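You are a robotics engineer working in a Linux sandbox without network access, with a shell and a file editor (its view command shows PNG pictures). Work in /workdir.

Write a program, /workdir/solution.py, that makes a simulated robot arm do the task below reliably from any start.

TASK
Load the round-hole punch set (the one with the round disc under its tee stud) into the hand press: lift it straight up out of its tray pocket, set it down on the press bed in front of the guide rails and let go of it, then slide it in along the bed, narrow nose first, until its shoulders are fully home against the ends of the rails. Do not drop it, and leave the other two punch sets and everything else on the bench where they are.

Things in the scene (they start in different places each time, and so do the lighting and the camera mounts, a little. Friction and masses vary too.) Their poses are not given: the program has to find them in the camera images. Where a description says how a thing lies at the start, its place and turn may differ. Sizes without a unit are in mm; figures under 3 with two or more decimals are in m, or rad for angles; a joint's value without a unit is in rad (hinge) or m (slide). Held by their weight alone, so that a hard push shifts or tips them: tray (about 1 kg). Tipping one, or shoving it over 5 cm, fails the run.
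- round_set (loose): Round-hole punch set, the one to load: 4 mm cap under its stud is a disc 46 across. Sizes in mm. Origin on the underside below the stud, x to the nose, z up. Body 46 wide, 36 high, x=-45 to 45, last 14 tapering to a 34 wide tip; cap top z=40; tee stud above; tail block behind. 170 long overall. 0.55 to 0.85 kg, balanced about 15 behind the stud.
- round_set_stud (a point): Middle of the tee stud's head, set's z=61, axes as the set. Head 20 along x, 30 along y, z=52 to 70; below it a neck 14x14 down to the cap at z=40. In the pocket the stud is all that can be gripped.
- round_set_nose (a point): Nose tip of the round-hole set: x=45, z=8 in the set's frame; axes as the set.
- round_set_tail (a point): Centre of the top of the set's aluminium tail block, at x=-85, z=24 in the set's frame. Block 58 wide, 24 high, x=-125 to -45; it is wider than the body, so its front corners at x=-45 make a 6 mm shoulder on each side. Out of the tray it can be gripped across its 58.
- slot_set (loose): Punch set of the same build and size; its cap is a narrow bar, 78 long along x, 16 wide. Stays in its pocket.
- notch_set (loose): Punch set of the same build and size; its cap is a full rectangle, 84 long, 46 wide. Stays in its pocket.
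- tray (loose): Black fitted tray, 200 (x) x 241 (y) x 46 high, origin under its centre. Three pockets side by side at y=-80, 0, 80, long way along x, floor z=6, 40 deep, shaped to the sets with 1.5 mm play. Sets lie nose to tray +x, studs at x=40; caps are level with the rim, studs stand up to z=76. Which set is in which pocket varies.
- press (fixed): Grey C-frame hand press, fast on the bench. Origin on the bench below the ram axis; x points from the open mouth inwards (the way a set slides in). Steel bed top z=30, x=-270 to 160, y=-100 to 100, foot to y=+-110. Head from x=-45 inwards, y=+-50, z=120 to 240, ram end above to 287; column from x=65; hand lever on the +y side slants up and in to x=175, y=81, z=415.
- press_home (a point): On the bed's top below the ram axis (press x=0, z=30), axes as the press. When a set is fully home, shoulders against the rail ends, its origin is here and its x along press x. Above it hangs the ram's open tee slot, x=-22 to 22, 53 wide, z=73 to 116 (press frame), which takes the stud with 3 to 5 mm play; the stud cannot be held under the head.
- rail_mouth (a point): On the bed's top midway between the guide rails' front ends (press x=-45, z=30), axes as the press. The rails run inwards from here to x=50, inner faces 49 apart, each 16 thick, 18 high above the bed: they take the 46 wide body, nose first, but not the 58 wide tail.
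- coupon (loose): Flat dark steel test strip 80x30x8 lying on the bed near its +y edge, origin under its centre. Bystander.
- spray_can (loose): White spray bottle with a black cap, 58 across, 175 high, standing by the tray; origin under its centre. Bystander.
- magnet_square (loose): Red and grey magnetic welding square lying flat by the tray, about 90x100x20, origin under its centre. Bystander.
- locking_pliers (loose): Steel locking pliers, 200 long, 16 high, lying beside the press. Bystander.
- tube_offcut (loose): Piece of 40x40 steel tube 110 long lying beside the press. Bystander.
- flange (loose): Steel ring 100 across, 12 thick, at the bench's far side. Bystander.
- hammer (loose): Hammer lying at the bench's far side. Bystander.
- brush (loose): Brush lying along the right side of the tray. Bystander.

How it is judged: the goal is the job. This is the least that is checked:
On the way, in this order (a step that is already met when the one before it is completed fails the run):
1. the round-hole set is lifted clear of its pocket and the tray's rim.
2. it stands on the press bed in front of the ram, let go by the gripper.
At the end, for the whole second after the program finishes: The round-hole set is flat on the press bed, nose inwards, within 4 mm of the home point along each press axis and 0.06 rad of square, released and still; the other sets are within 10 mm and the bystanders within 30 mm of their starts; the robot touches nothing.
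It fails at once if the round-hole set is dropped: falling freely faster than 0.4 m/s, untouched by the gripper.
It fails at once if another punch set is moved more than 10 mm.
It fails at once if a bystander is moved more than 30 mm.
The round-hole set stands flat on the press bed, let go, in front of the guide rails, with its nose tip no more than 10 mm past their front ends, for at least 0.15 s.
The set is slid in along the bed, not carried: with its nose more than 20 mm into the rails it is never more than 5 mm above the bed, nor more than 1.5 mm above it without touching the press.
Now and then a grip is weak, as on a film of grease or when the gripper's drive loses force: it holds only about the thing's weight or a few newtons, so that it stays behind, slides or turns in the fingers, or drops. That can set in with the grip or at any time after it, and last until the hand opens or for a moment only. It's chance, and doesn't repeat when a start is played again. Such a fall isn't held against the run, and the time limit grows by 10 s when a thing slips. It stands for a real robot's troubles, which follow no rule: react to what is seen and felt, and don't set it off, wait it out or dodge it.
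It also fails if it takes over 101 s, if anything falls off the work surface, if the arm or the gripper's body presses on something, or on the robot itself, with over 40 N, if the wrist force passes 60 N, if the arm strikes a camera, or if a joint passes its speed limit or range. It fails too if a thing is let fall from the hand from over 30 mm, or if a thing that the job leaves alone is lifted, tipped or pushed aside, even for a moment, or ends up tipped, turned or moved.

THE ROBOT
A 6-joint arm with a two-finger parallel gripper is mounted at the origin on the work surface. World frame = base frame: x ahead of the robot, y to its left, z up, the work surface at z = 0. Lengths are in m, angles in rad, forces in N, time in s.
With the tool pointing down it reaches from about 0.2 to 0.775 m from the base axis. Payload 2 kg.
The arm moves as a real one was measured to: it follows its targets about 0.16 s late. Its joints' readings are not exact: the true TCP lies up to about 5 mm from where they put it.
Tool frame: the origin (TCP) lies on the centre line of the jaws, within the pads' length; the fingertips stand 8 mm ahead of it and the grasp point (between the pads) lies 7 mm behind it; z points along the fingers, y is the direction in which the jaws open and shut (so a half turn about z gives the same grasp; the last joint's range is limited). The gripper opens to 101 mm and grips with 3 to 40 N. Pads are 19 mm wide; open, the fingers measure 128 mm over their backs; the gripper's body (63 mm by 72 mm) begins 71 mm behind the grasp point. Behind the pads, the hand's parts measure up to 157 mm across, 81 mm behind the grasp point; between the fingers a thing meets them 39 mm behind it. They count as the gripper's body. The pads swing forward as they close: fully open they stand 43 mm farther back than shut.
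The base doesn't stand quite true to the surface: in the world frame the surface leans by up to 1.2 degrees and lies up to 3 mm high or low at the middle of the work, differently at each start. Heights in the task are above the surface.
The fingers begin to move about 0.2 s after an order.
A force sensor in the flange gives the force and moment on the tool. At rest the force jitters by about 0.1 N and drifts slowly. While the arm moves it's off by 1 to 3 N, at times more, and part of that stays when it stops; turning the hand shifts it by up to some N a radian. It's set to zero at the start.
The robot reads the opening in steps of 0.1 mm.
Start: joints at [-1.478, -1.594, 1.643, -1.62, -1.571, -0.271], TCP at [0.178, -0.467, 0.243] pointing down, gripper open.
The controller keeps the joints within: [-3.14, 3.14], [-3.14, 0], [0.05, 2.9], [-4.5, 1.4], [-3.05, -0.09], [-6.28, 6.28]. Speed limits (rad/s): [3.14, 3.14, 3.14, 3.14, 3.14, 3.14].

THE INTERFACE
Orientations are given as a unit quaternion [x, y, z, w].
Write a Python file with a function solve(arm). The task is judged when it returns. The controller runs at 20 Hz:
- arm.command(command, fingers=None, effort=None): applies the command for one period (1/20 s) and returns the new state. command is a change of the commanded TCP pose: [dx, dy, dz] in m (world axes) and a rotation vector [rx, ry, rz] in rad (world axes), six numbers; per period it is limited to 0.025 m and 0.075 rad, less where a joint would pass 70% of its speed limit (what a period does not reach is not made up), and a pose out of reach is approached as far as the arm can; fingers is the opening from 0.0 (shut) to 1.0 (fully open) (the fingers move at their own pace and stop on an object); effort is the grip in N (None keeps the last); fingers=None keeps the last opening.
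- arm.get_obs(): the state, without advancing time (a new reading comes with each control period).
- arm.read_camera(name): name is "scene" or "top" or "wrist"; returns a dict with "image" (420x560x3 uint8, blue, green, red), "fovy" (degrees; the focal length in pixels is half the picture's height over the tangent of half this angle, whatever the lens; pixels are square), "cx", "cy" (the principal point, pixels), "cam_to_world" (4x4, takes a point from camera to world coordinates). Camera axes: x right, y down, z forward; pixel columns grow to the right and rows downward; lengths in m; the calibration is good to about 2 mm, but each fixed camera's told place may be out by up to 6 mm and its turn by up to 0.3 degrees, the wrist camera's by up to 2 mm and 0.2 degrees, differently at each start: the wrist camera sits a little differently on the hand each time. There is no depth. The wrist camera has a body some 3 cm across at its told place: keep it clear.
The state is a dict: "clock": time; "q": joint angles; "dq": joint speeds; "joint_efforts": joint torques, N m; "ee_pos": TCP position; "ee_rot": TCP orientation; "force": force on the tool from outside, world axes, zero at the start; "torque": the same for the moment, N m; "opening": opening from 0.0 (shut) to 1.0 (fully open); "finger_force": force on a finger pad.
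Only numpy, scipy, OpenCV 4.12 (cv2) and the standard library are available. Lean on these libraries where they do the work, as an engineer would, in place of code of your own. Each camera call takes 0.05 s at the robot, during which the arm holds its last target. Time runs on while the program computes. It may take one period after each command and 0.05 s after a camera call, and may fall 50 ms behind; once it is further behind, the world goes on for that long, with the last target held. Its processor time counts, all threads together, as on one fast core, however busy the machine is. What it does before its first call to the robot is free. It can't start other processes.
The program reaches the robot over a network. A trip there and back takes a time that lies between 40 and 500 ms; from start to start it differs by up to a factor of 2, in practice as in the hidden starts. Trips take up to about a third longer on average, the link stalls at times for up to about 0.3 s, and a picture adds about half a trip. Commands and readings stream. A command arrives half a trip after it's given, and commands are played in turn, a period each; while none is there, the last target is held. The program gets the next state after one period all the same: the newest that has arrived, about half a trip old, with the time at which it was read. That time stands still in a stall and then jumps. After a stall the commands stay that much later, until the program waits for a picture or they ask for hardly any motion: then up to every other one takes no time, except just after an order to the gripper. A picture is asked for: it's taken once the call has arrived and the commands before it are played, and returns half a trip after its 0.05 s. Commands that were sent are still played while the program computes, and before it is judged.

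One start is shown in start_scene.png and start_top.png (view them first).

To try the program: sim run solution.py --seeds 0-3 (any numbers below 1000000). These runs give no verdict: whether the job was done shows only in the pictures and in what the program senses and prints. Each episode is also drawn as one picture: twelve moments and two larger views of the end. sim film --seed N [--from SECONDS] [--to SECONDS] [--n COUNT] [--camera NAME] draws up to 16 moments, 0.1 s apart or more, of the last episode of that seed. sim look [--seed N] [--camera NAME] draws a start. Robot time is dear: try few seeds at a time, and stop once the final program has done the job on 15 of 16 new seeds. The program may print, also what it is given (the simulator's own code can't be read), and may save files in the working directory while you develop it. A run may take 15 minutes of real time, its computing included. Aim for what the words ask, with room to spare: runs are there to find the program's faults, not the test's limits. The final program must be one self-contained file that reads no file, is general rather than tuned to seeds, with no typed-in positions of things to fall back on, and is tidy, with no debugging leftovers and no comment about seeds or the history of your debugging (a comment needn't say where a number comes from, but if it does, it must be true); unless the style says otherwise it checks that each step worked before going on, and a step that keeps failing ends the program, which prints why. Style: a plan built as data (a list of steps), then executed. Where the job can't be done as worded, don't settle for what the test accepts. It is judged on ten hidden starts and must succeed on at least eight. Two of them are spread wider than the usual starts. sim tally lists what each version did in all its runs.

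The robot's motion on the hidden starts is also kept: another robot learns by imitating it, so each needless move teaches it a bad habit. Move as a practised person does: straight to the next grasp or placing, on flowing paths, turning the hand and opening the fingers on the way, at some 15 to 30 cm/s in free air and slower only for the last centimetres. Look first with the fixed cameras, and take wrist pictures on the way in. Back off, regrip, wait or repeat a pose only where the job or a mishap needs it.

View /workdir/start_scene.png

View /workdir/start_top.png

```bash
cd /workdir; ls -la; sim --help; sim run --help; sim film --help; sim look --help; nproc; python3 -c "import cv2,scipy,numpy;print(cv2.__version__,scipy.__version__,numpy.__version__)"
```

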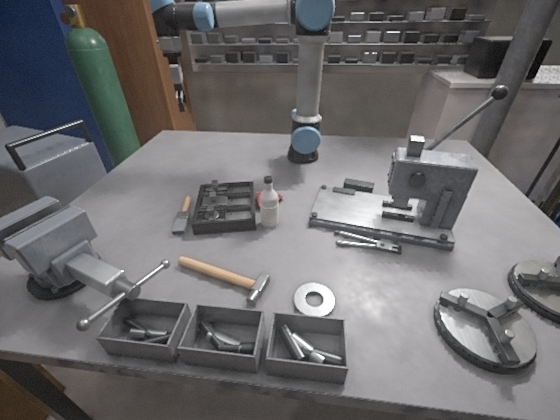

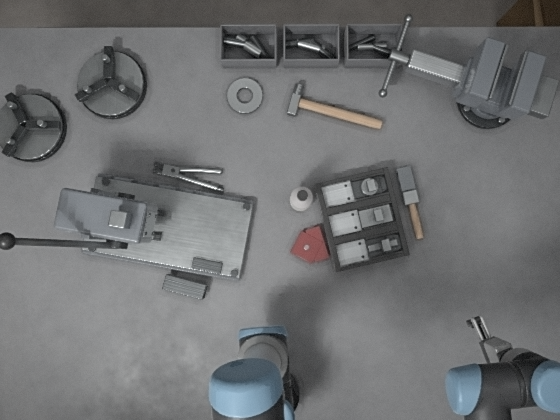

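```text
total 620
drwxr-xr-x  3 agent agent   4096 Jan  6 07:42 .
drwxr-xr-x 23 root  root    4096 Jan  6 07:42 ..
drwxr-xr-x  2 agent agent   4096 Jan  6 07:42 pics
-rw-r--r--  1 agent agent 318884 Jan  1  1970 start_scene.png
-rw-r--r--  1 agent agent 302828 Jan  1  1970 start_top.png
usage: sim [-h] {run,look,film,tally} ...

positional arguments:
  {run,look,film,tally}

options:
  -h, --help            show this help message and exit
usage: sim run [-h] [--seeds SEEDS] [--film] program

positional arguments:
  program

options:
  -h, --help     show this help message and exit
  --seeds SEEDS
  --film
usage: sim film [-h] [--seed SEED] [--from START] [--to STOP] [--n N]
                [--camera CAMERA]

options:
  -h, --help       show this help message and exit
  --seed SEED
  --from START
  --to STOP
  --n N
  --camera CAMERA
usage: sim look [-h] [--seed SEED] [--camera CAMERA]

options:
  -h, --help       show this help message and exit
  --seed SEED
  --camera CAMERA
4
4.12.0 1.16.1 2.3.5
```

```bash
cd /workdir; mkdir -p dev data; cat > dev/probe.py <<'E'
import numpy as np, pickle, time, os
def solve(arm):
    o=arm.get_obs(); print(o)
    d={'obs':o}
    for n in ['top','scene','wrist']:
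        c=arm.read_camera(n); d[n]=c
        print(n,{k:v for k,v in c.items() if k!='image'}, arm.get_obs()['clock'])
    k=len(os.listdir('/workdir/data'))
    pickle.dump(d,open('/workdir/data/p%d_%d.pkl'%(k,os.getpid()),'wb'))
E
time sim run dev/probe.py --seeds 0-1; ls data pics; time sim look --seed 2 --camera top; sim look --seed 2 --camera wrist; ls pics
```

```text
seed 0: ran (2.46 s)
  peaks (forces smoothed over 0.04 s; joint_speed as a share of its limit): {'wrist_N': 0.02, 'joint_speed': 0.0}
  printed:
    {'clock': 0.0, 'q': array([-1.478304, -1.5939  ,  1.643412, -1.6203  , -1.5708  , -0.27132 ]), 'dq': array([ 0.0011151 , -0.00031129, -0.00173644, -0.00073869, -0.00106941,
           -0.00020464]), 'joint_efforts': array([-1.80761375e-01, -2.10551135e+01, -2.25315557e+01, -2.41333786e+00,
           -3.36562243e-03,  1.60334611e-03]), 'ee_pos': array([ 0.17791598, -0.46726356,  0.24298797]), 'ee_rot': array([ 8.23358855e-01, -5.67521097e-01, -4.07877641e-06, -2.01756542e-06]), 'force': array([0., 0., 0.]), 'torque': array([-4.17821683e-05, -5.87888456e-04,  3.55619841e-04]), 'finger_force': 0.0, 'opening': 1.0}
    top {'fovy': 42.650995753094, 'cx': 285.6074637002574, 'cy': 202.4317484249205, 'cam_to_world': array([[-0.00735159, -0.99610411,  0.08787806,  0.40548364],
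           [-0.99992575,  0.00817686,  0.00903482, -0.05558992],
           [-0.00971819, -0.08780511, -0.99609027,  1.46705886],
           [ 0.        ,  0.        ,  0.        ,  1.        ]])} 0.2667
    scene {'fovy': 74.0, 'cx': 278.0512922660439, 'cy': 209.1189688938009, 'cam_to_world': array([[-0.11530635,  0.61474816, -0.78024941,  1.21327162],
           [ 0.9931679 ,  0.08553785, -0.07937761,  0.04262372],
           [ 0.01794362, -0.78407141, -0.6204112 ,  0.62024638],
           [ 0.        ,  0.        ,  0.        ,  1.        ]])} 0.6833
    wrist {'fovy': 50.365579260364775, 'cx': 274.8560782619978, 'cy': 214.3539228797327, 'cam_to_world': array([[-9.34579764e-01, -3.30420731e-01, -1.31843871e-01,
             2.19565363e-01],
           [-3.55753572e-01,  8.68287122e-01,  3.45712119e-01,
            -5.40098503e-01],
           [ 2.47884518e-04,  3.69999478e-01, -9.29031929e-01,
             4.07753265e-01],
           [ 0.00000000e+00,  0.00000000e+00,  0.00000000e+00,
             1.00000000e+00]])} 1.0583
seed 1: ran (2.28 s)
  peaks (forces smoothed over 0.04 s; joint_speed as a share of its limit): {'wrist_N': 0.02, 'joint_speed': 0.0}
  printed:
    {'clock': 0.0, 'q': array([-1.478304, -1.5939  ,  1.6434  , -1.620312, -1.5708  , -0.271296]), 'dq': array([-0.00075596,  0.00023796, -0.00183644,  0.00021807,  0.0016633 ,
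            0.0013344 ]), 'joint_efforts': array([ 3.64101737e-01, -2.15059092e+01, -2.24978487e+01, -2.39419834e+00,
            3.06937937e-02,  3.74617224e-03]), 'ee_pos': array([ 0.17791673, -0.46727157,  0.24299507]), 'ee_rot': array([ 8.23352045e-01, -5.67530977e-01,  3.61500363e-06,  7.19146698e-06]), 'force': array([0., 0., 0.]), 'torque': array([0.00681396, 0.00454238, 0.00256758]), 'finger_force': 0.0, 'opening': 1.0}
    top {'fovy': 42.650995753094, 'cx': 285.6074637002574, 'cy': 202.4317484249205, 'cam_to_world': array([[-2.01581987e-02, -9.96638960e-01,  7.94004389e-02,
             4.12097976e-01],
           [-9.99794808e-01,  2.02531261e-02,  3.90327271e-04,
            -2.70554673e-02],
           [-1.99712247e-03, -7.93762783e-02, -9.96842725e-01,
             1.48746094e+00],
           [ 0.00000000e+00,  0.00000000e+00,  0.00000000e+00,
             1.00000000e+00]])} 0.2333
    scene {'fovy': 74.0, 'cx': 278.0512922660439, 'cy': 209.1189688938009, 'cam_to_world': array([[-0.07225055,  0.58227913, -0.80977211,  1.22531766],
           [ 0.99735325,  0.04880985, -0.05388968,  0.02873743],
           [ 0.00814602, -0.81152241, -0.58426452,  0.56679029],
           [ 0.        ,  0.        ,  0.        ,  1.        ]])} 0.55
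    wrist {'fovy': 50.365579260364775, 'cx': 274.8560782619978, 'cy': 214.3539228797327, 'cam_to_world': array([[-9.34579782e-01, -3.30420658e-01, -1.31843922e-01,
             2.19566805e-01],
           [-3.55753524e-01,  8.68287189e-01,  3.45712001e-01,
            -5.40098053e-01],
           [ 2.48001665e-04,  3.69999387e-01, -9.29031965e-01,
             4.07752610e-01],
           [ 0.00000000e+00,  0.00000000e+00,  0.00000000e+00,
             1.00000000e+00]])} 0.8833
2 run
data:
p0_867.pkl
p1_866.pkl

pics:
picture: /workdir/pics/look_1.png
picture: /workdir/pics/look_2.png
look_1.png
look_2.png

real	0m5.477s
user	0m0.028s
sys	0m0.007s

real	0m2.252s
user	0m0.016s
sys	0m0.020s
```

```bash
cd /workdir; cat > dev/v.py <<'E'
import pickle,cv2,glob,numpy as np
fs=sorted(glob.glob('data/p*.pkl'))
d=pickle.load(open(fs[0],'rb'))
cv2.imwrite('pics/a.png',cv2.resize(d['top']['image'][100:330,0:460],None,fx=3.5,fy=3.5,interpolation=cv2.INTER_CUBIC))
cv2.imwrite('pics/b.png',cv2.resize(d['scene']['image'][80:290,130:530],None,fx=4,fy=4,interpolation=cv2.INTER_CUBIC))
E
python3 dev/v.py
```

View /workdir/pics/a.png

View /workdir/pics/b.png

View /workdir/pics/look_2.png

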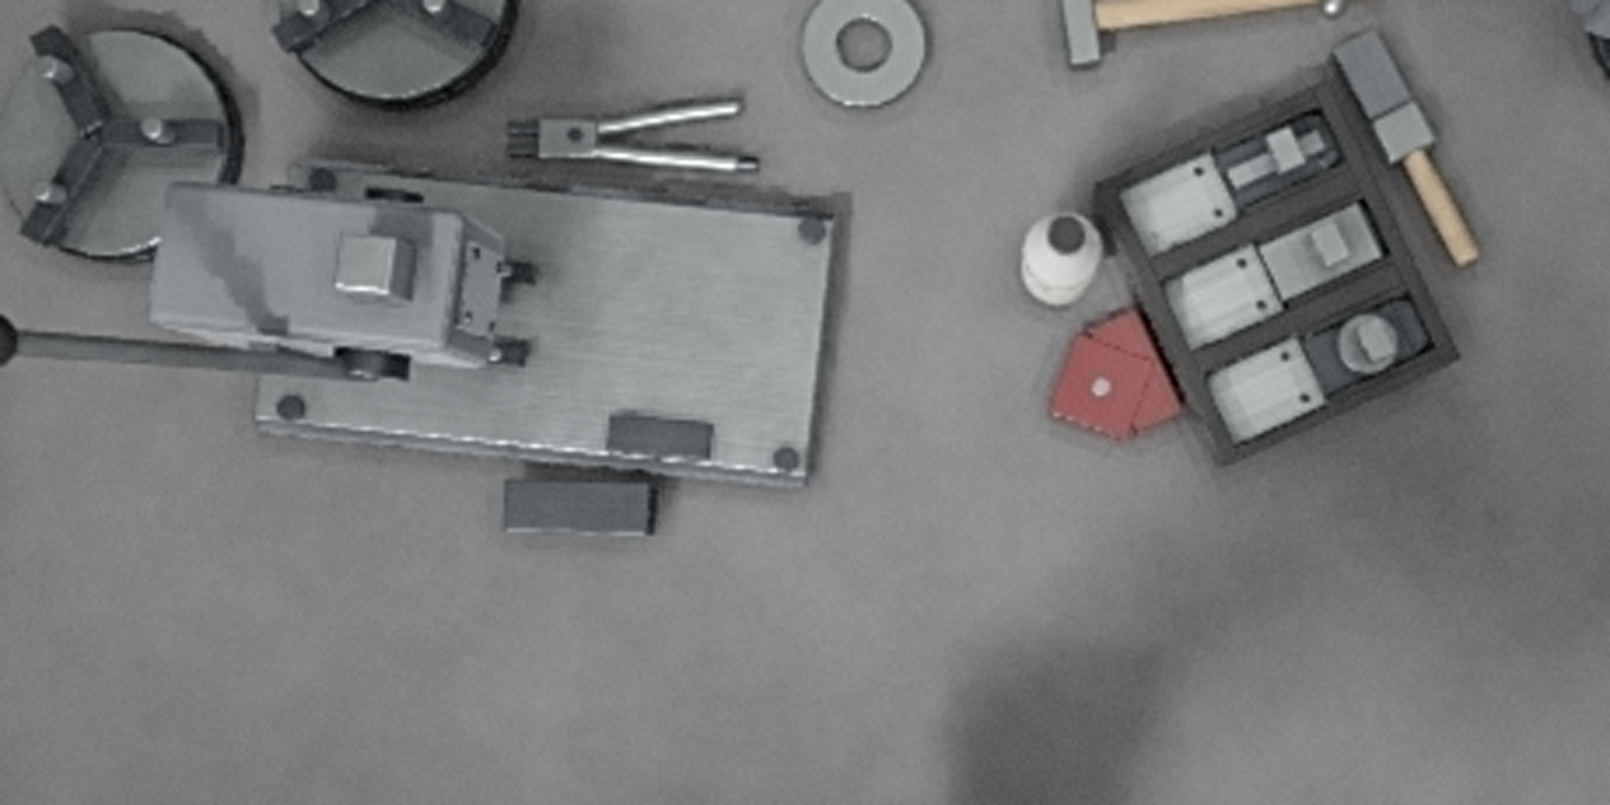

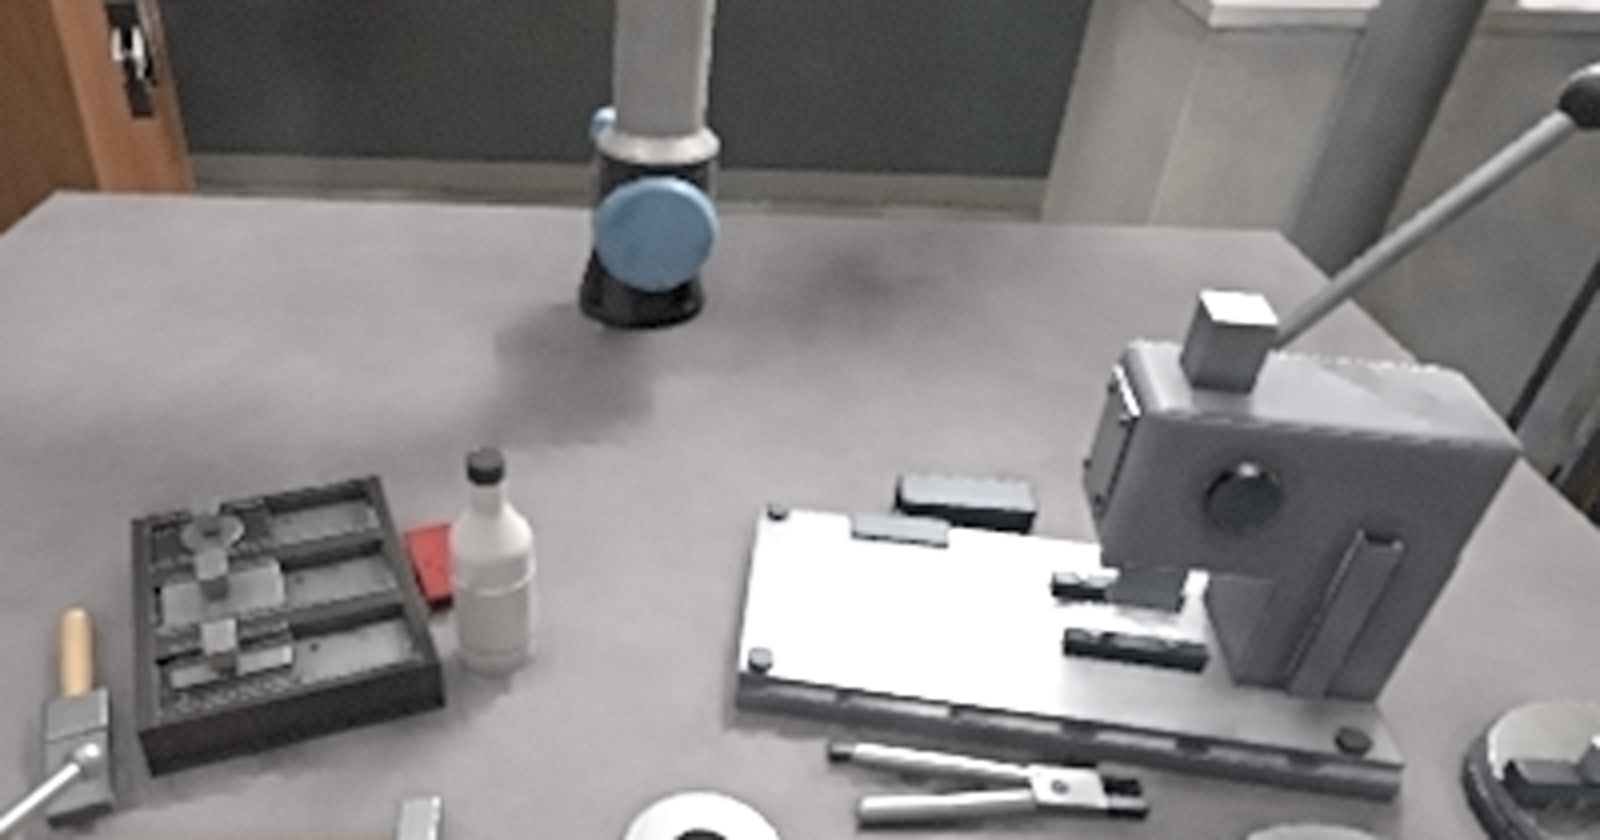

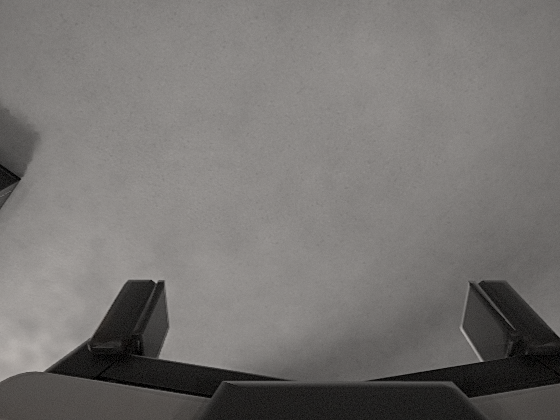

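```bash
cd /workdir; rm data/*; cat > dev/probe.py <<'E'
import numpy as np, pickle, os, hashlib
def solve(arm):
    d={'obs':arm.get_obs()}
    for n in ['top','scene','wrist']:
        d[n]=arm.read_camera(n)
    k='%06d'%int(d['top']['cam_to_world'][2,3]*1e9%1e6)
    print(k, arm.get_obs()['clock'])
    pickle.dump(d,open('/workdir/data/tmp_%s.pkl'%k,'wb'))
E
sim run dev/probe.py --seeds 0-23 > log.txt; python3 - <<'E'
import re,os
t=open('/workdir/log.txt').read()
for s,k,c in re.findall(r'seed (\d+):.*?printed:\s+(\d+) ([\d.]+)',t,re.S):
    os.rename(f'/workdir/data/tmp_{k}.pkl',f'/workdir/data/p{int(s):03d}.pkl'); print(s,c,end='; ')
E
cat > dev/v.py <<'E'
import pickle,cv2,glob,numpy as np
fs=sorted(glob.glob('data/p*.pkl'))
ims=[pickle.load(open(f,'rb'))['top']['image'][60:360,:500] for f in fs]
for k in range(2):
    cv2.imwrite('pics/%s.png'%'ab'[k],np.vstack([np.hstack(ims[k*12+r*3:k*12+r*3+3]) for r in range(4)]))
E
python3 dev/v.py
```

View /workdir/pics/a.png

View /workdir/pics/b.png

```text
0 1.0583; 1 0.8833; 2 1.025; 3 1.0917; 4 1.2667; 5 1.2917; 6 0.8; 7 1.0; 8 0.8917; 9 1.125; 10 1.4; 11 1.025; 12 1.0583; 13 0.925; 14 1.075; 15 1.2833; 16 1.075; 17 1.425; 18 1.1917; 19 1.0917; 20 0.9; 21 0.9833; 22 1.1333; 23 1.3917;
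```

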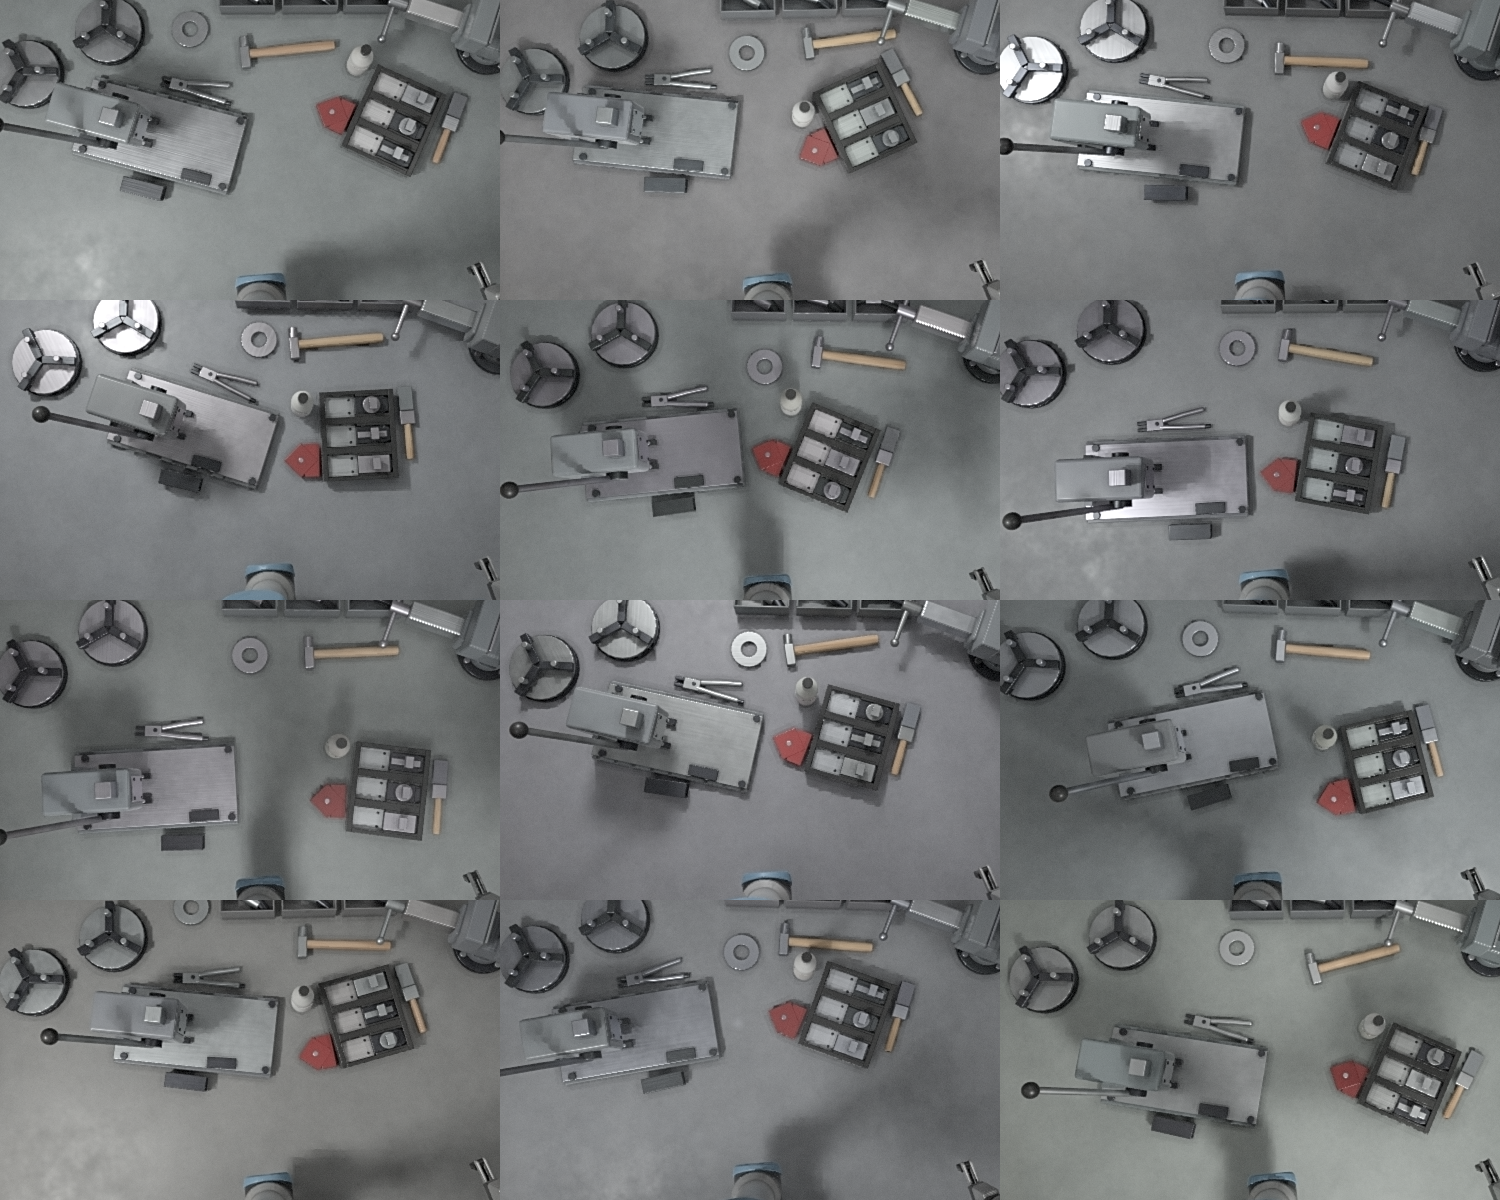

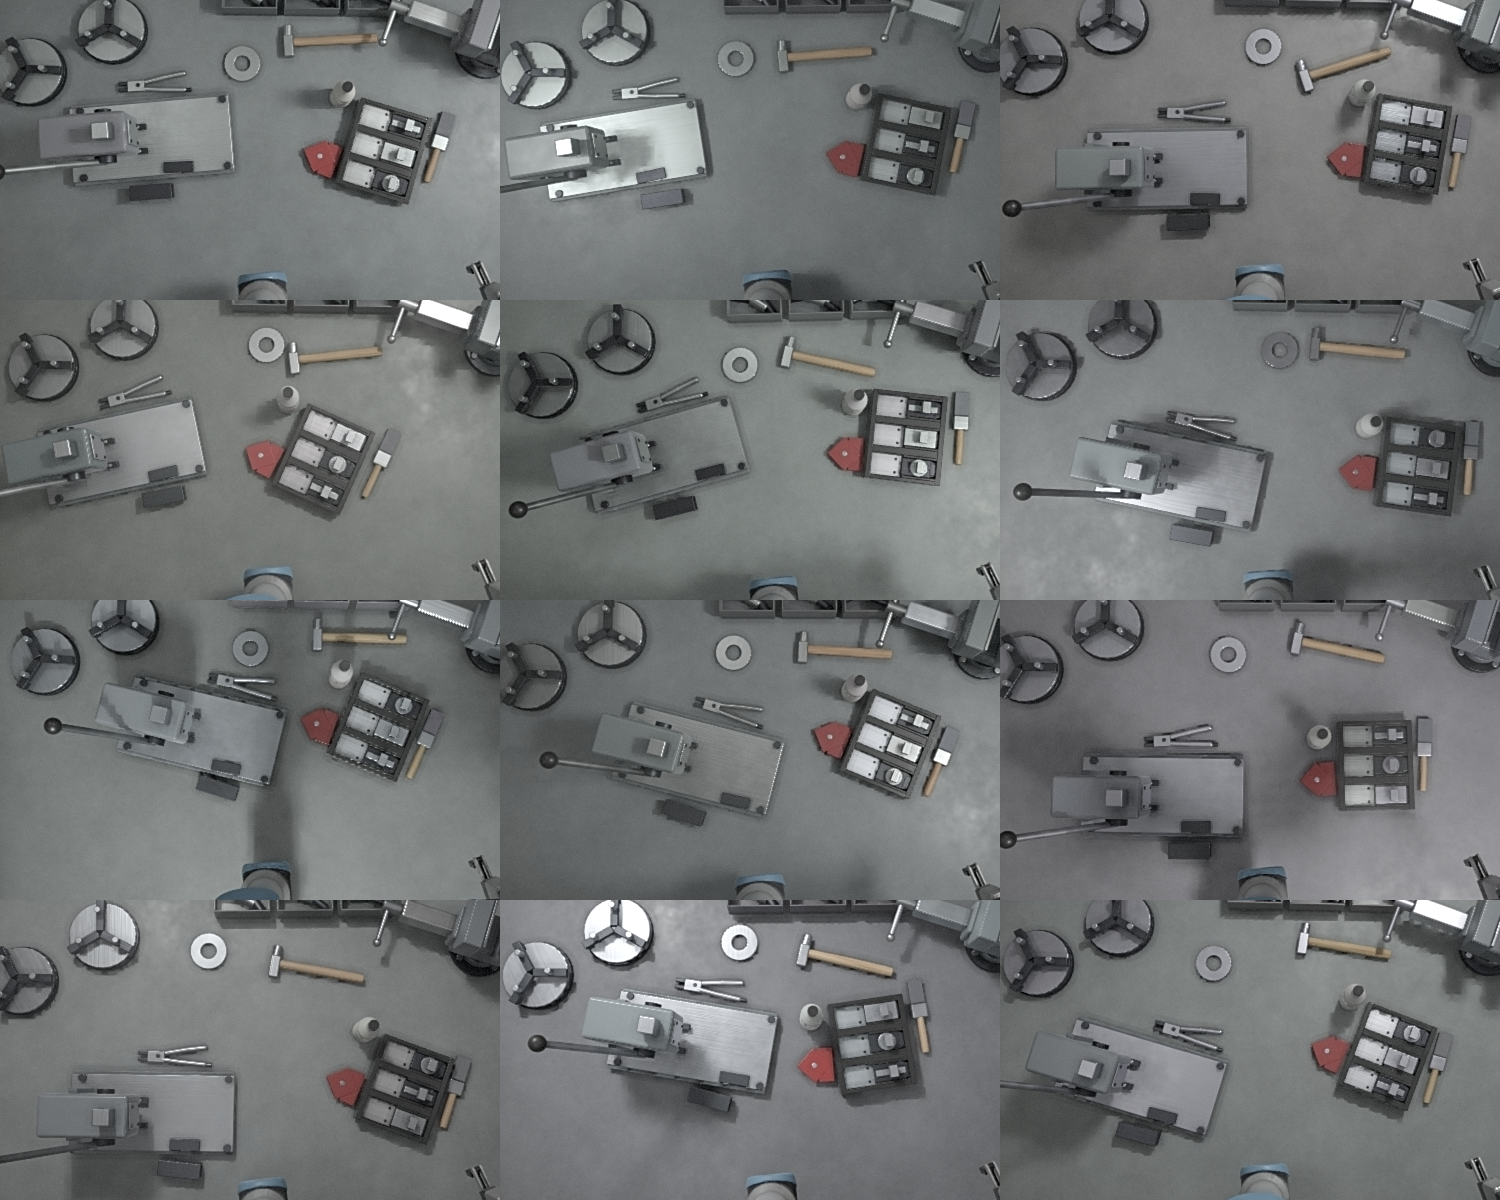

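```bash
cd /workdir; cat > dev/c.py <<'E'
import pickle,cv2,glob,numpy as np,time
def proj(c,P):
    T=c['cam_to_world'];f=210/np.tan(np.radians(c['fovy'])/2)
    p=(P-T[:3,3])@T[:3,:3]
    return np.stack([f*p[...,0]/p[...,2]+c['cx'],f*p[...,1]/p[...,2]+c['cy']],-1)
def rect(c,img,pose,xs,ys,z):
    X,Y=np.meshgrid(xs,ys);co,s=np.cos(pose[2]),np.sin(pose[2])
    P=np.stack([pose[0]+co*X-s*Y,pose[1]+s*X+co*Y,z+0*X],-1)
    uv=proj(c,P).astype(np.float32)
    return cv2.remap(img,uv[...,0],uv[...,1],cv2.INTER_CUBIC,borderMode=cv2.BORDER_REPLICATE)
R=.004
xs=np.arange(0.05,.95,R);ys=np.arange(-.65,.75,R)
def grid(n,a):
    u=(np.arange(2*n+1)-n)*R;X,Y=np.meshgrid(u,u);return (np.cos(a)*X+np.sin(a)*Y)*1e3,(-np.sin(a)*X+np.cos(a)*Y)*1e3
def tray(c):
    g=cv2.cvtColor(c['image'],cv2.COLOR_BGR2GRAY).astype(np.float32)
    I=np.log(rect(c,cv2.GaussianBlur(g,(0,0),.7),(0,0,0),xs,ys,.04)+5);out=[]
    for a in np.radians(np.arange(0,360,3)):
        X,Y=grid(42,a);t=np.zeros(X.shape,np.float32)
        t[(abs(X)<100)&(abs(Y)<120)]=-1
        for y in(-80,0,80):
            t[(abs(X+45)<40)&(abs(Y-y)<29)]=.3;t[(abs(X-40)<45)&(abs(Y-y)<23)]=-.3
        r=cv2.matchTemplate(I,t,cv2.TM_CCOEFF_NORMED);_,m,_,l=cv2.minMaxLoc(r);out.append((m,xs[l[0]+42],ys[l[1]+42],a))
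    return max(out)
def press(c):
    g=cv2.cvtColor(c['image'],cv2.COLOR_BGR2GRAY).astype(np.float32)
    I=np.log(rect(c,cv2.GaussianBlur(g,(0,0),.7),(0,0,0),xs,ys,.03)+5);out=[]
    gx=cv2.Sobel(I,-1,1,0)/8;gy=cv2.Sobel(I,-1,0,1)/8;n=gx*gx+gy*gy+.03**2
    A=cv2.GaussianBlur((gx*gx-gy*gy)/n,(0,0),1);B=cv2.GaussianBlur(2*gx*gy/n,(0,0),1)
    D=np.clip(cv2.GaussianBlur(I,(0,0),4)-cv2.GaussianBlur(I,(0,0),1.2),-.2,.2)*5
    for a in np.radians(np.arange(0,360,2)):
        X,Y=grid(60,a);X=X-55
        e=(np.exp(-((X+270)/3)**2)*(abs(Y)<100)-np.exp(-((abs(Y)-102)/3)**2)*(X>-270)*(X<160)).astype(np.float32);e/=abs(e).sum()
        b=np.zeros_like(e)
        for p in[(-255,85),(-255,-85),(145,85),(145,-85),(-37,32),(-37,-32)]: b+=np.exp(-((X-p[0])**2+(Y-p[1])**2)/50)
        b/=b.sum()
        r=cv2.matchTemplate(A*np.float32(np.cos(2*a))+B*np.float32(np.sin(2*a)),e,cv2.TM_CCORR)+.6*cv2.matchTemplate(D,b,cv2.TM_CCORR)
        _,m,_,l=cv2.minMaxLoc(r);out.append((m,xs[l[0]+60]+.055*np.cos(a),ys[l[1]+60]+.055*np.sin(a),a))
    b=max(out);return b,max(o[0] for o in out if abs(o[3]-b[3])>.3)
if __name__=='__main__':
  TT=[];PP=[];res=[]
  for f in sorted(glob.glob('data/p*.pkl')):
    c=pickle.load(open(f,'rb'))['top'];t=tray(c);p,s=press(c);print(f,np.round(t,3),np.round(p,3),round(s,2));res.append((t[1:],p[1:]))
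    TT.append(rect(c,c['image'],t[1:],np.arange(-.2,.15,.0005),np.arange(-.15,.2,.0005),.04))
    PP.append(rect(c,c['image'],p[1:],np.arange(-.3,.2,.0005),np.arange(-.175,.175,.0005)[:700],.03))
  pickle.dump(res,open('data/coarse.pkl','wb'))
  cv2.imwrite('pics/a.png',np.hstack([np.mean(TT,0)[:700],np.mean(PP,0)])*1.4)
E
python3 dev/c.py
```

View /workdir/pics/a.png

```text
data/p000.pkl [ 0.67   0.59  -0.33   4.294] [0.968 0.569 0.339 1.292] 0.82
data/p001.pkl [ 0.654  0.59  -0.238  5.131] [0.949 0.572 0.377 1.466] 0.7
data/p002.pkl [ 0.635  0.558 -0.29   4.346] [0.862 0.55  0.349 1.501] 0.7
data/p003.pkl [ 0.665  0.534 -0.214  4.817] [0.847 0.563 0.282 1.257] 0.72
data/p004.pkl [ 0.719  0.498 -0.138  4.346] [0.943 0.492 0.369 1.676] 0.8
data/p005.pkl [ 0.647  0.462 -0.182  4.503] [1.014 0.43  0.333 1.571] 0.77
data/p006.pkl [ 0.675  0.41  -0.318  4.608] [0.962 0.406 0.357 1.641] 0.72
data/p007.pkl [ 0.652  0.546 -0.194  4.451] [0.949 0.548 0.328 1.396] 0.69
data/p008.pkl [ 0.611  0.482 -0.314  4.974] [0.925 0.505 0.251 1.815] 0.69
data/p009.pkl [ 0.647  0.606 -0.254  4.974] [0.957 0.588 0.253 1.466] 0.74
data/p010.pkl [ 0.675  0.586 -0.21   4.398] [0.927 0.52  0.416 1.745] 0.69
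data/p011.pkl [ 0.644  0.43  -0.35   4.294] [0.881 0.452 0.312 1.396] 0.72
data/p012.pkl [ 0.555  0.51  -0.294  4.398] [0.931 0.532 0.377 1.676] 0.72
data/p013.pkl [ 0.691  0.522 -0.354  4.503] [0.905 0.504 0.464 1.745] 0.73
data/p014.pkl [ 0.596  0.51  -0.362  4.555] [0.896 0.424 0.333 1.606] 0.72
data/p015.pkl [ 0.57   0.474 -0.114  4.294] [0.911 0.475 0.488 1.78 ] 0.67
data/p016.pkl [ 0.589  0.546 -0.342  4.555] [0.895 0.505 0.363 1.815] 0.76
data/p017.pkl [ 0.661  0.458 -0.362  4.608] [0.937 0.428 0.32  1.396] 0.71
data/p018.pkl [ 0.647  0.558 -0.262  4.346] [0.914 0.549 0.264 1.361] 0.7
data/p019.pkl [ 0.533  0.538 -0.314  4.294] [0.881 0.507 0.251 1.326] 0.7
data/p020.pkl [ 0.562  0.454 -0.294  4.712] [0.959 0.376 0.329 1.536] 0.65
data/p021.pkl [ 0.666  0.414 -0.358  4.346] [0.948 0.37  0.365 1.501] 0.74
data/p022.pkl [ 0.629  0.518 -0.246  4.869] [0.934 0.544 0.268 1.396] 0.74
data/p023.pkl [ 0.669  0.482 -0.31   4.398] [0.884 0.431 0.406 1.257] 0.74
[ WARN:0@15.186] global loadsave.cpp:1063 imwrite_ Unsupported depth image for selected encoder is fallbacked to CV_8U.
```

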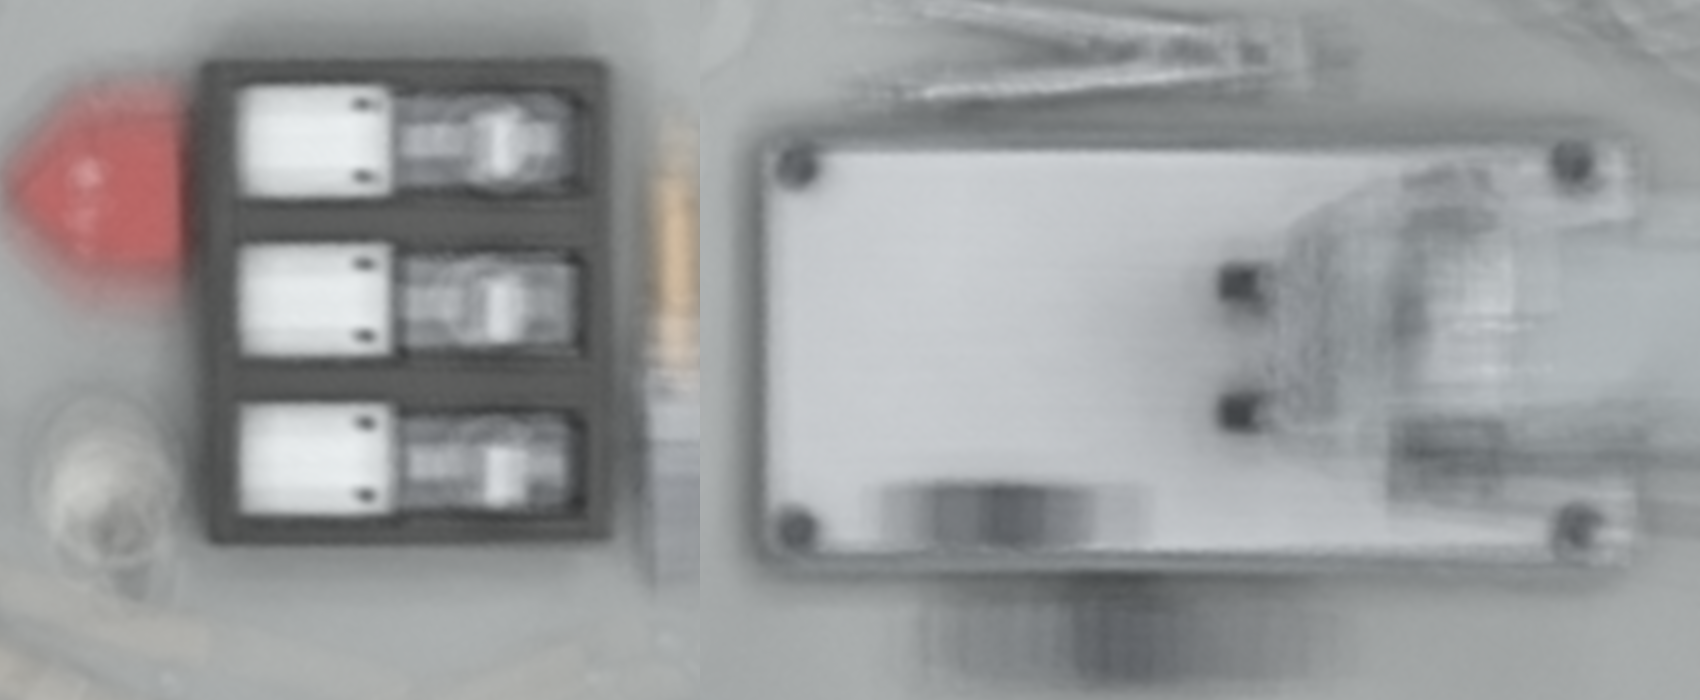

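```bash
cd /workdir; python3 - <<'E'
s=open('dev/c.py').read().split("if __name__")[0]
s+='''
from scipy.spatial.transform import Rotation as Ro
def solve(arm):
    log=[];pics=[]
    top=arm.read_camera('top');sc=arm.read_camera('scene')
    t=tray(top)[1:];p=press(top)[0][1:]
    o=arm.get_obs();S={'p':o['ee_pos'].copy(),'y':np.arctan2(*Ro.from_quat(o['ee_rot']).as_matrix()[1::-1,0]),'n':0}
    def cmd(d,dy=0,f=None,e=None):
        o=arm.command([*d,0,0,dy],f,e);S['p']=S['p']+d;S['y']+=dy;log.append((S['p'].copy(),S['y'],o));return o
    def go(q,y,f=None,v=.2):
        d=np.array(q)-S['p'];dy=y-S['y'];n=int(max(np.linalg.norm(d)/v,abs(dy)/.85,.5)*20)+1
        u=np.linspace(0,1,n+1);s=np.diff(3*u*u-2*u**3)
        for k in s: cmd(d*k,dy*k,f)
    def pic(name):
        c=arm.read_camera('wrist');pics.append((name,c,arm.get_obs(),S['p'].copy(),S['y']))
    def W(f,x,y,z): return np.array([f[0]+np.cos(f[2])*x-np.sin(f[2])*y,f[1]+np.sin(f[2])*x+np.cos(f[2])*y,z])
    ty=t[2]-np.pi
    go(W(t,.04,0,.2),ty,.6);pic('t200')
    go(W(t,.04,0,.14),ty);pic('t140');pic('t140b')
    go(W(t,.04,0,.11),ty);pic('t110')
    go(W(t,.04,0,.22),ty,.3)
    py=p[2]+np.pi
    go(W(p,-.22,0,.22),py);pic('p220')
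    go(W(p,-.18,0,.16),py);pic('p180')
    go(W(p,-.11,0,.14),py);pic('p110')
    go(W(p,-.16,0,.055),py)
    for i in range(10):o=cmd(np.zeros(3))
    f0=o['force'][2]
    for i in range(200):
        o=cmd(np.array([0,0,-.00015]))
        if o['force'][2]-f0>8:break
    for i in range(20):o=cmd(np.zeros(3))
    go(W(p,-.16,0,.1),py)
    pickle.dump(dict(log=log,pics=pics,top=top,scene=sc,t=t,p=p),open('/workdir/data/ex.pkl','wb'))
'''
open('dev/ex.py','w').write(s)
E
sim run dev/ex.py --seeds 2; python3 - <<'E'
import pickle,numpy as np,cv2
np.set_printoptions(precision=4,suppress=True,linewidth=200)
d=pickle.load(open('/workdir/data/ex.pkl','rb'))
for p,y,o in d['log'][-55:-8]:print(round(o['clock'],2),p,o['ee_pos'],o['force'].round(1))
for p,y,o in d['log'][:80:4]:print(round(o['clock'],2),p,o['ee_pos'],o['force'].round(1),o['opening'])
for n,c,o,p,y in d['pics']:print(n,o['clock'],p,o['ee_pos'],c['cam_to_world'][:3,3])
I=[c['image'] for n,c,*_ in d['pics']]
cv2.imwrite('/workdir/pics/a.png',np.vstack([np.hstack([I[0],I[1],I[3]]),np.hstack(I[4:7])]))
E
```

View /workdir/pics/a.png

```text
seed 2: ran (23.62 s, 0.5 s of it while the program computed)
  peaks (forces smoothed over 0.04 s; joint_speed as a share of its limit): {'wrist_N': 33.25, 'joint_speed': 0.31}
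seed 2 drawn, picture: /workdir/pics/film_27_2.png
1 run
19.33 [0.5387 0.1893 0.0415] [0.5387 0.1893 0.0431] [-0.4 -0.4  0.3]
19.39 [0.5387 0.1893 0.0414] [0.5387 0.1893 0.0429] [-0.2 -0.3  0.4]
19.45 [0.5387 0.1893 0.0412] [0.5387 0.1893 0.0427] [-0.1 -0.4  0.2]
19.49 [0.5387 0.1893 0.0411] [0.5387 0.1893 0.0426] [-0.3 -0.4 -0.1]
19.55 [0.5387 0.1893 0.0409] [0.5387 0.1893 0.0424] [-0.5 -0.5  0.1]
19.61 [0.5387 0.1893 0.0408] [0.5387 0.1893 0.0422] [-0.7 -0.5  0.3]
19.65 [0.5387 0.1893 0.0406] [0.5387 0.1893 0.0421] [-0.6 -0.4  0.1]
19.7 [0.5387 0.1893 0.0405] [0.5387 0.1893 0.042 ] [-0.7 -0.7  0.2]
19.76 [0.5387 0.1893 0.0403] [0.5387 0.1893 0.0418] [-0.4 -0.8  0.5]
19.8 [0.5387 0.1893 0.0402] [0.5387 0.1893 0.0417] [-0.6 -0.6  0.4]
19.84 [0.5387 0.1893 0.04  ] [0.5387 0.1893 0.0415] [-0.5 -0.8  0.4]
19.9 [0.5387 0.1893 0.0399] [0.5387 0.1893 0.0414] [-0.6 -0.5  0. ]
19.96 [0.5387 0.1893 0.0397] [0.5387 0.1893 0.0412] [-0.2 -0.2 -0. ]
20.0 [0.5387 0.1893 0.0396] [0.5387 0.1893 0.0411] [-0.2 -0.5 -0.2]
20.04 [0.5387 0.1893 0.0394] [0.5387 0.1893 0.0409] [-0.4 -0.6 -0.2]
20.11 [0.5387 0.1893 0.0393] [0.5387 0.1893 0.0408] [-0.6 -0.7 -0.3]
20.15 [0.5387 0.1893 0.0391] [0.5387 0.1893 0.0406] [-0.5 -0.8 -0.3]
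20.18 [0.5387 0.1893 0.039 ] [0.5387 0.1893 0.0405] [-1.  -0.5 -0.1]
20.26 [0.5387 0.1893 0.0388] [0.5387 0.1893 0.0403] [-0.7 -0.8 -0. ]
20.3 [0.5387 0.1893 0.0387] [0.5387 0.1893 0.0402] [-1.  -0.8  0.8]
20.36 [0.5387 0.1893 0.0385] [0.5387 0.1893 0.0401] [-2.3 -1.1  3.5]
20.41 [0.5387 0.1893 0.0384] [0.5388 0.1893 0.04  ] [-2.9 -1.3  5.2]
20.45 [0.5387 0.1893 0.0382] [0.5388 0.1893 0.04  ] [-3.9 -1.5  7. ]
20.5 [0.5387 0.1893 0.0381] [0.5388 0.1893 0.04  ] [-4.7 -1.6  9. ]
20.55 [0.5387 0.1893 0.0381] [0.5388 0.1893 0.0399] [-5.8 -2.1 10.9]
20.58 [0.5387 0.1893 0.0381] [0.5389 0.1892 0.0399] [-6.4 -2.1 12.2]
20.66 [0.5387 0.1893 0.0381] [0.5389 0.1893 0.0399] [-7.8 -2.4 15.3]
20.69 [0.5387 0.1893 0.0381] [0.5389 0.1893 0.0399] [-8.7 -2.4 16.7]
20.73 [0.5387 0.1893 0.0381] [0.5389 0.1893 0.0398] [-9.2 -2.6 18.2]
20.8 [0.5387 0.1893 0.0381] [0.539  0.1893 0.0398] [-11.2  -3.2  22. ]
20.85 [0.5387 0.1893 0.0381] [0.539  0.1892 0.0397] [-12.4  -3.4  24.1]
20.9 [0.5387 0.1893 0.0381] [0.539  0.1893 0.0397] [-13.7  -3.9  26.7]
20.95 [0.5387 0.1893 0.0381] [0.539  0.1893 0.0397] [-14.3  -3.8  28. ]
21.0 [0.5387 0.1893 0.0381] [0.539  0.1893 0.0397] [-14.8  -3.7  28.9]
21.05 [0.5387 0.1893 0.0381] [0.539  0.1893 0.0397] [-15.   -3.6  29.3]
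21.07 [0.5387 0.1893 0.0381] [0.539  0.1893 0.0397] [-14.9  -3.7  29.3]
21.15 [0.5387 0.1893 0.0381] [0.539  0.1893 0.0397] [-15.2  -3.9  29.3]
21.21 [0.5387 0.1893 0.0381] [0.539  0.1893 0.0397] [-15.2  -3.9  29.6]
21.25 [0.5387 0.1893 0.0381] [0.539  0.1893 0.0397] [-15.1  -3.9  29.4]
21.31 [0.5387 0.1893 0.0381] [0.539  0.1892 0.0397] [-15.2  -3.9  29.5]
21.36 [0.5387 0.1893 0.0381] [0.539  0.1893 0.0397] [-15.4  -3.8  29.7]
21.41 [0.5387 0.1893 0.0381] [0.539  0.1893 0.0397] [-15.2  -4.   29.5]
21.46 [0.5387 0.1893 0.0381] [0.539  0.1893 0.0397] [-15.1  -3.8  29.5]
21.51 [0.5387 0.1893 0.0381] [0.539  0.1893 0.0397] [-15.3  -3.7  29.3]
21.56 [0.5387 0.1893 0.0395] [0.539  0.1893 0.0397] [-15.4  -3.8  29.4]
21.58 [0.5387 0.1893 0.0434] [0.539  0.1893 0.0397] [-15.4  -3.8  29.4]
21.66 [0.5387 0.1893 0.0494] [0.539  0.1893 0.0397] [-15.1  -3.8  29.5]
1.21 [ 0.1782 -0.4671  0.243 ] [ 0.1779 -0.4673  0.243 ] [-0.2 -0.1  0.1] 1.0
1.41 [ 0.1859 -0.4642  0.2421] [ 0.1779 -0.4673  0.243 ] [-0.1 -0.1  0.2] 1.0
1.6 [ 0.2024 -0.4579  0.2401] [ 0.1789 -0.4669  0.2429] [-0.2 -0.1  0.1] 1.0
1.81 [ 0.2263 -0.4488  0.2373] [ 0.1873 -0.4637  0.2419] [-0.1 -0.6 -0.8] 0.8311111111111111
2.01 [ 0.2561 -0.4374  0.2338] [ 0.204  -0.4574  0.2399] [-1.4  0.1 -0.6] 0.6011111111111112
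2.19 [ 0.2903 -0.4243  0.2298] [ 0.2258 -0.4491  0.2374] [-0.7  0.9  0.6] 0.6
2.41 [ 0.3273 -0.4101  0.2254] [ 0.2579 -0.4369  0.2335] [-0.8  1.1  0. ] 0.6
2.6 [ 0.3656 -0.3955  0.2209] [ 0.2906 -0.4245  0.2298] [0.1 0.5 0.6] 0.6
2.81 [ 0.4037 -0.3809  0.2164] [ 0.329  -0.4098  0.2253] [-1.2  0.9 -1. ] 0.6
3.01 [ 0.4402 -0.3669  0.2122] [ 0.3672 -0.3952  0.2208] [-1.2  1.3 -0.3] 0.6
3.2 [ 0.4734 -0.3542  0.2083] [ 0.4036 -0.3813  0.2165] [-1.4  1.6  0.3] 0.6
3.4 [ 0.5019 -0.3433  0.2049] [ 0.4391 -0.3676  0.2124] [-1.1  2.3  0.2] 0.6
3.61 [ 0.5241 -0.3348  0.2023] [ 0.4718 -0.3551  0.2085] [-1.9  1.8  0.1] 0.6
3.8 [ 0.5385 -0.3293  0.2006] [ 0.4991 -0.3446  0.2053] [-1.7  2.9  1.2] 0.6
4.01 [ 0.5437 -0.3273  0.2   ] [ 0.5225 -0.3355  0.2025] [-1.1  2.5 -0.3] 0.6
4.63 [ 0.5437 -0.3273  0.182 ] [ 0.5436 -0.3274  0.2   ] [-1.9  2.5  0.6] 0.6
4.83 [ 0.5437 -0.3273  0.151 ] [ 0.5437 -0.3274  0.1987] [-1.9  2.7  0.6] 0.6
5.85 [ 0.5437 -0.3273  0.1393] [ 0.5437 -0.3273  0.14  ] [-2.5  1.9  0.7] 0.6
6.08 [ 0.5437 -0.3273  0.127 ] [ 0.5437 -0.3273  0.14  ] [-2.4  1.9  0.5] 0.6
6.28 [ 0.5437 -0.3273  0.1126] [ 0.5438 -0.3274  0.1376] [-2.   1.6  0.4] 0.6
t200 4.4333 [ 0.5437 -0.3273  0.2   ] [ 0.5431 -0.3275  0.2   ] [ 0.5595 -0.2473  0.3652]
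t140 5.4333 [ 0.5437 -0.3273  0.14  ] [ 0.5436 -0.3273  0.1414] [ 0.5613 -0.2454  0.3168]
t140b 5.825 [ 0.5437 -0.3273  0.14  ] [ 0.5437 -0.3273  0.14  ] [ 0.5612 -0.2453  0.3048]
t110 6.775 [ 0.5437 -0.3273  0.11  ] [ 0.5436 -0.3273  0.111 ] [ 0.5612 -0.2453  0.2805]
p220 11.875 [0.5345 0.1294 0.22  ] [0.5345 0.1291 0.22  ] [0.5402 0.0433 0.3848]
p180 12.8333 [0.5373 0.1693 0.16  ] [0.5371 0.1681 0.1618] [0.5441 0.0774 0.3371]
p110 13.8 [0.5422 0.2391 0.14  ] [0.542  0.2369 0.1406] [0.5487 0.1436 0.3081]
```

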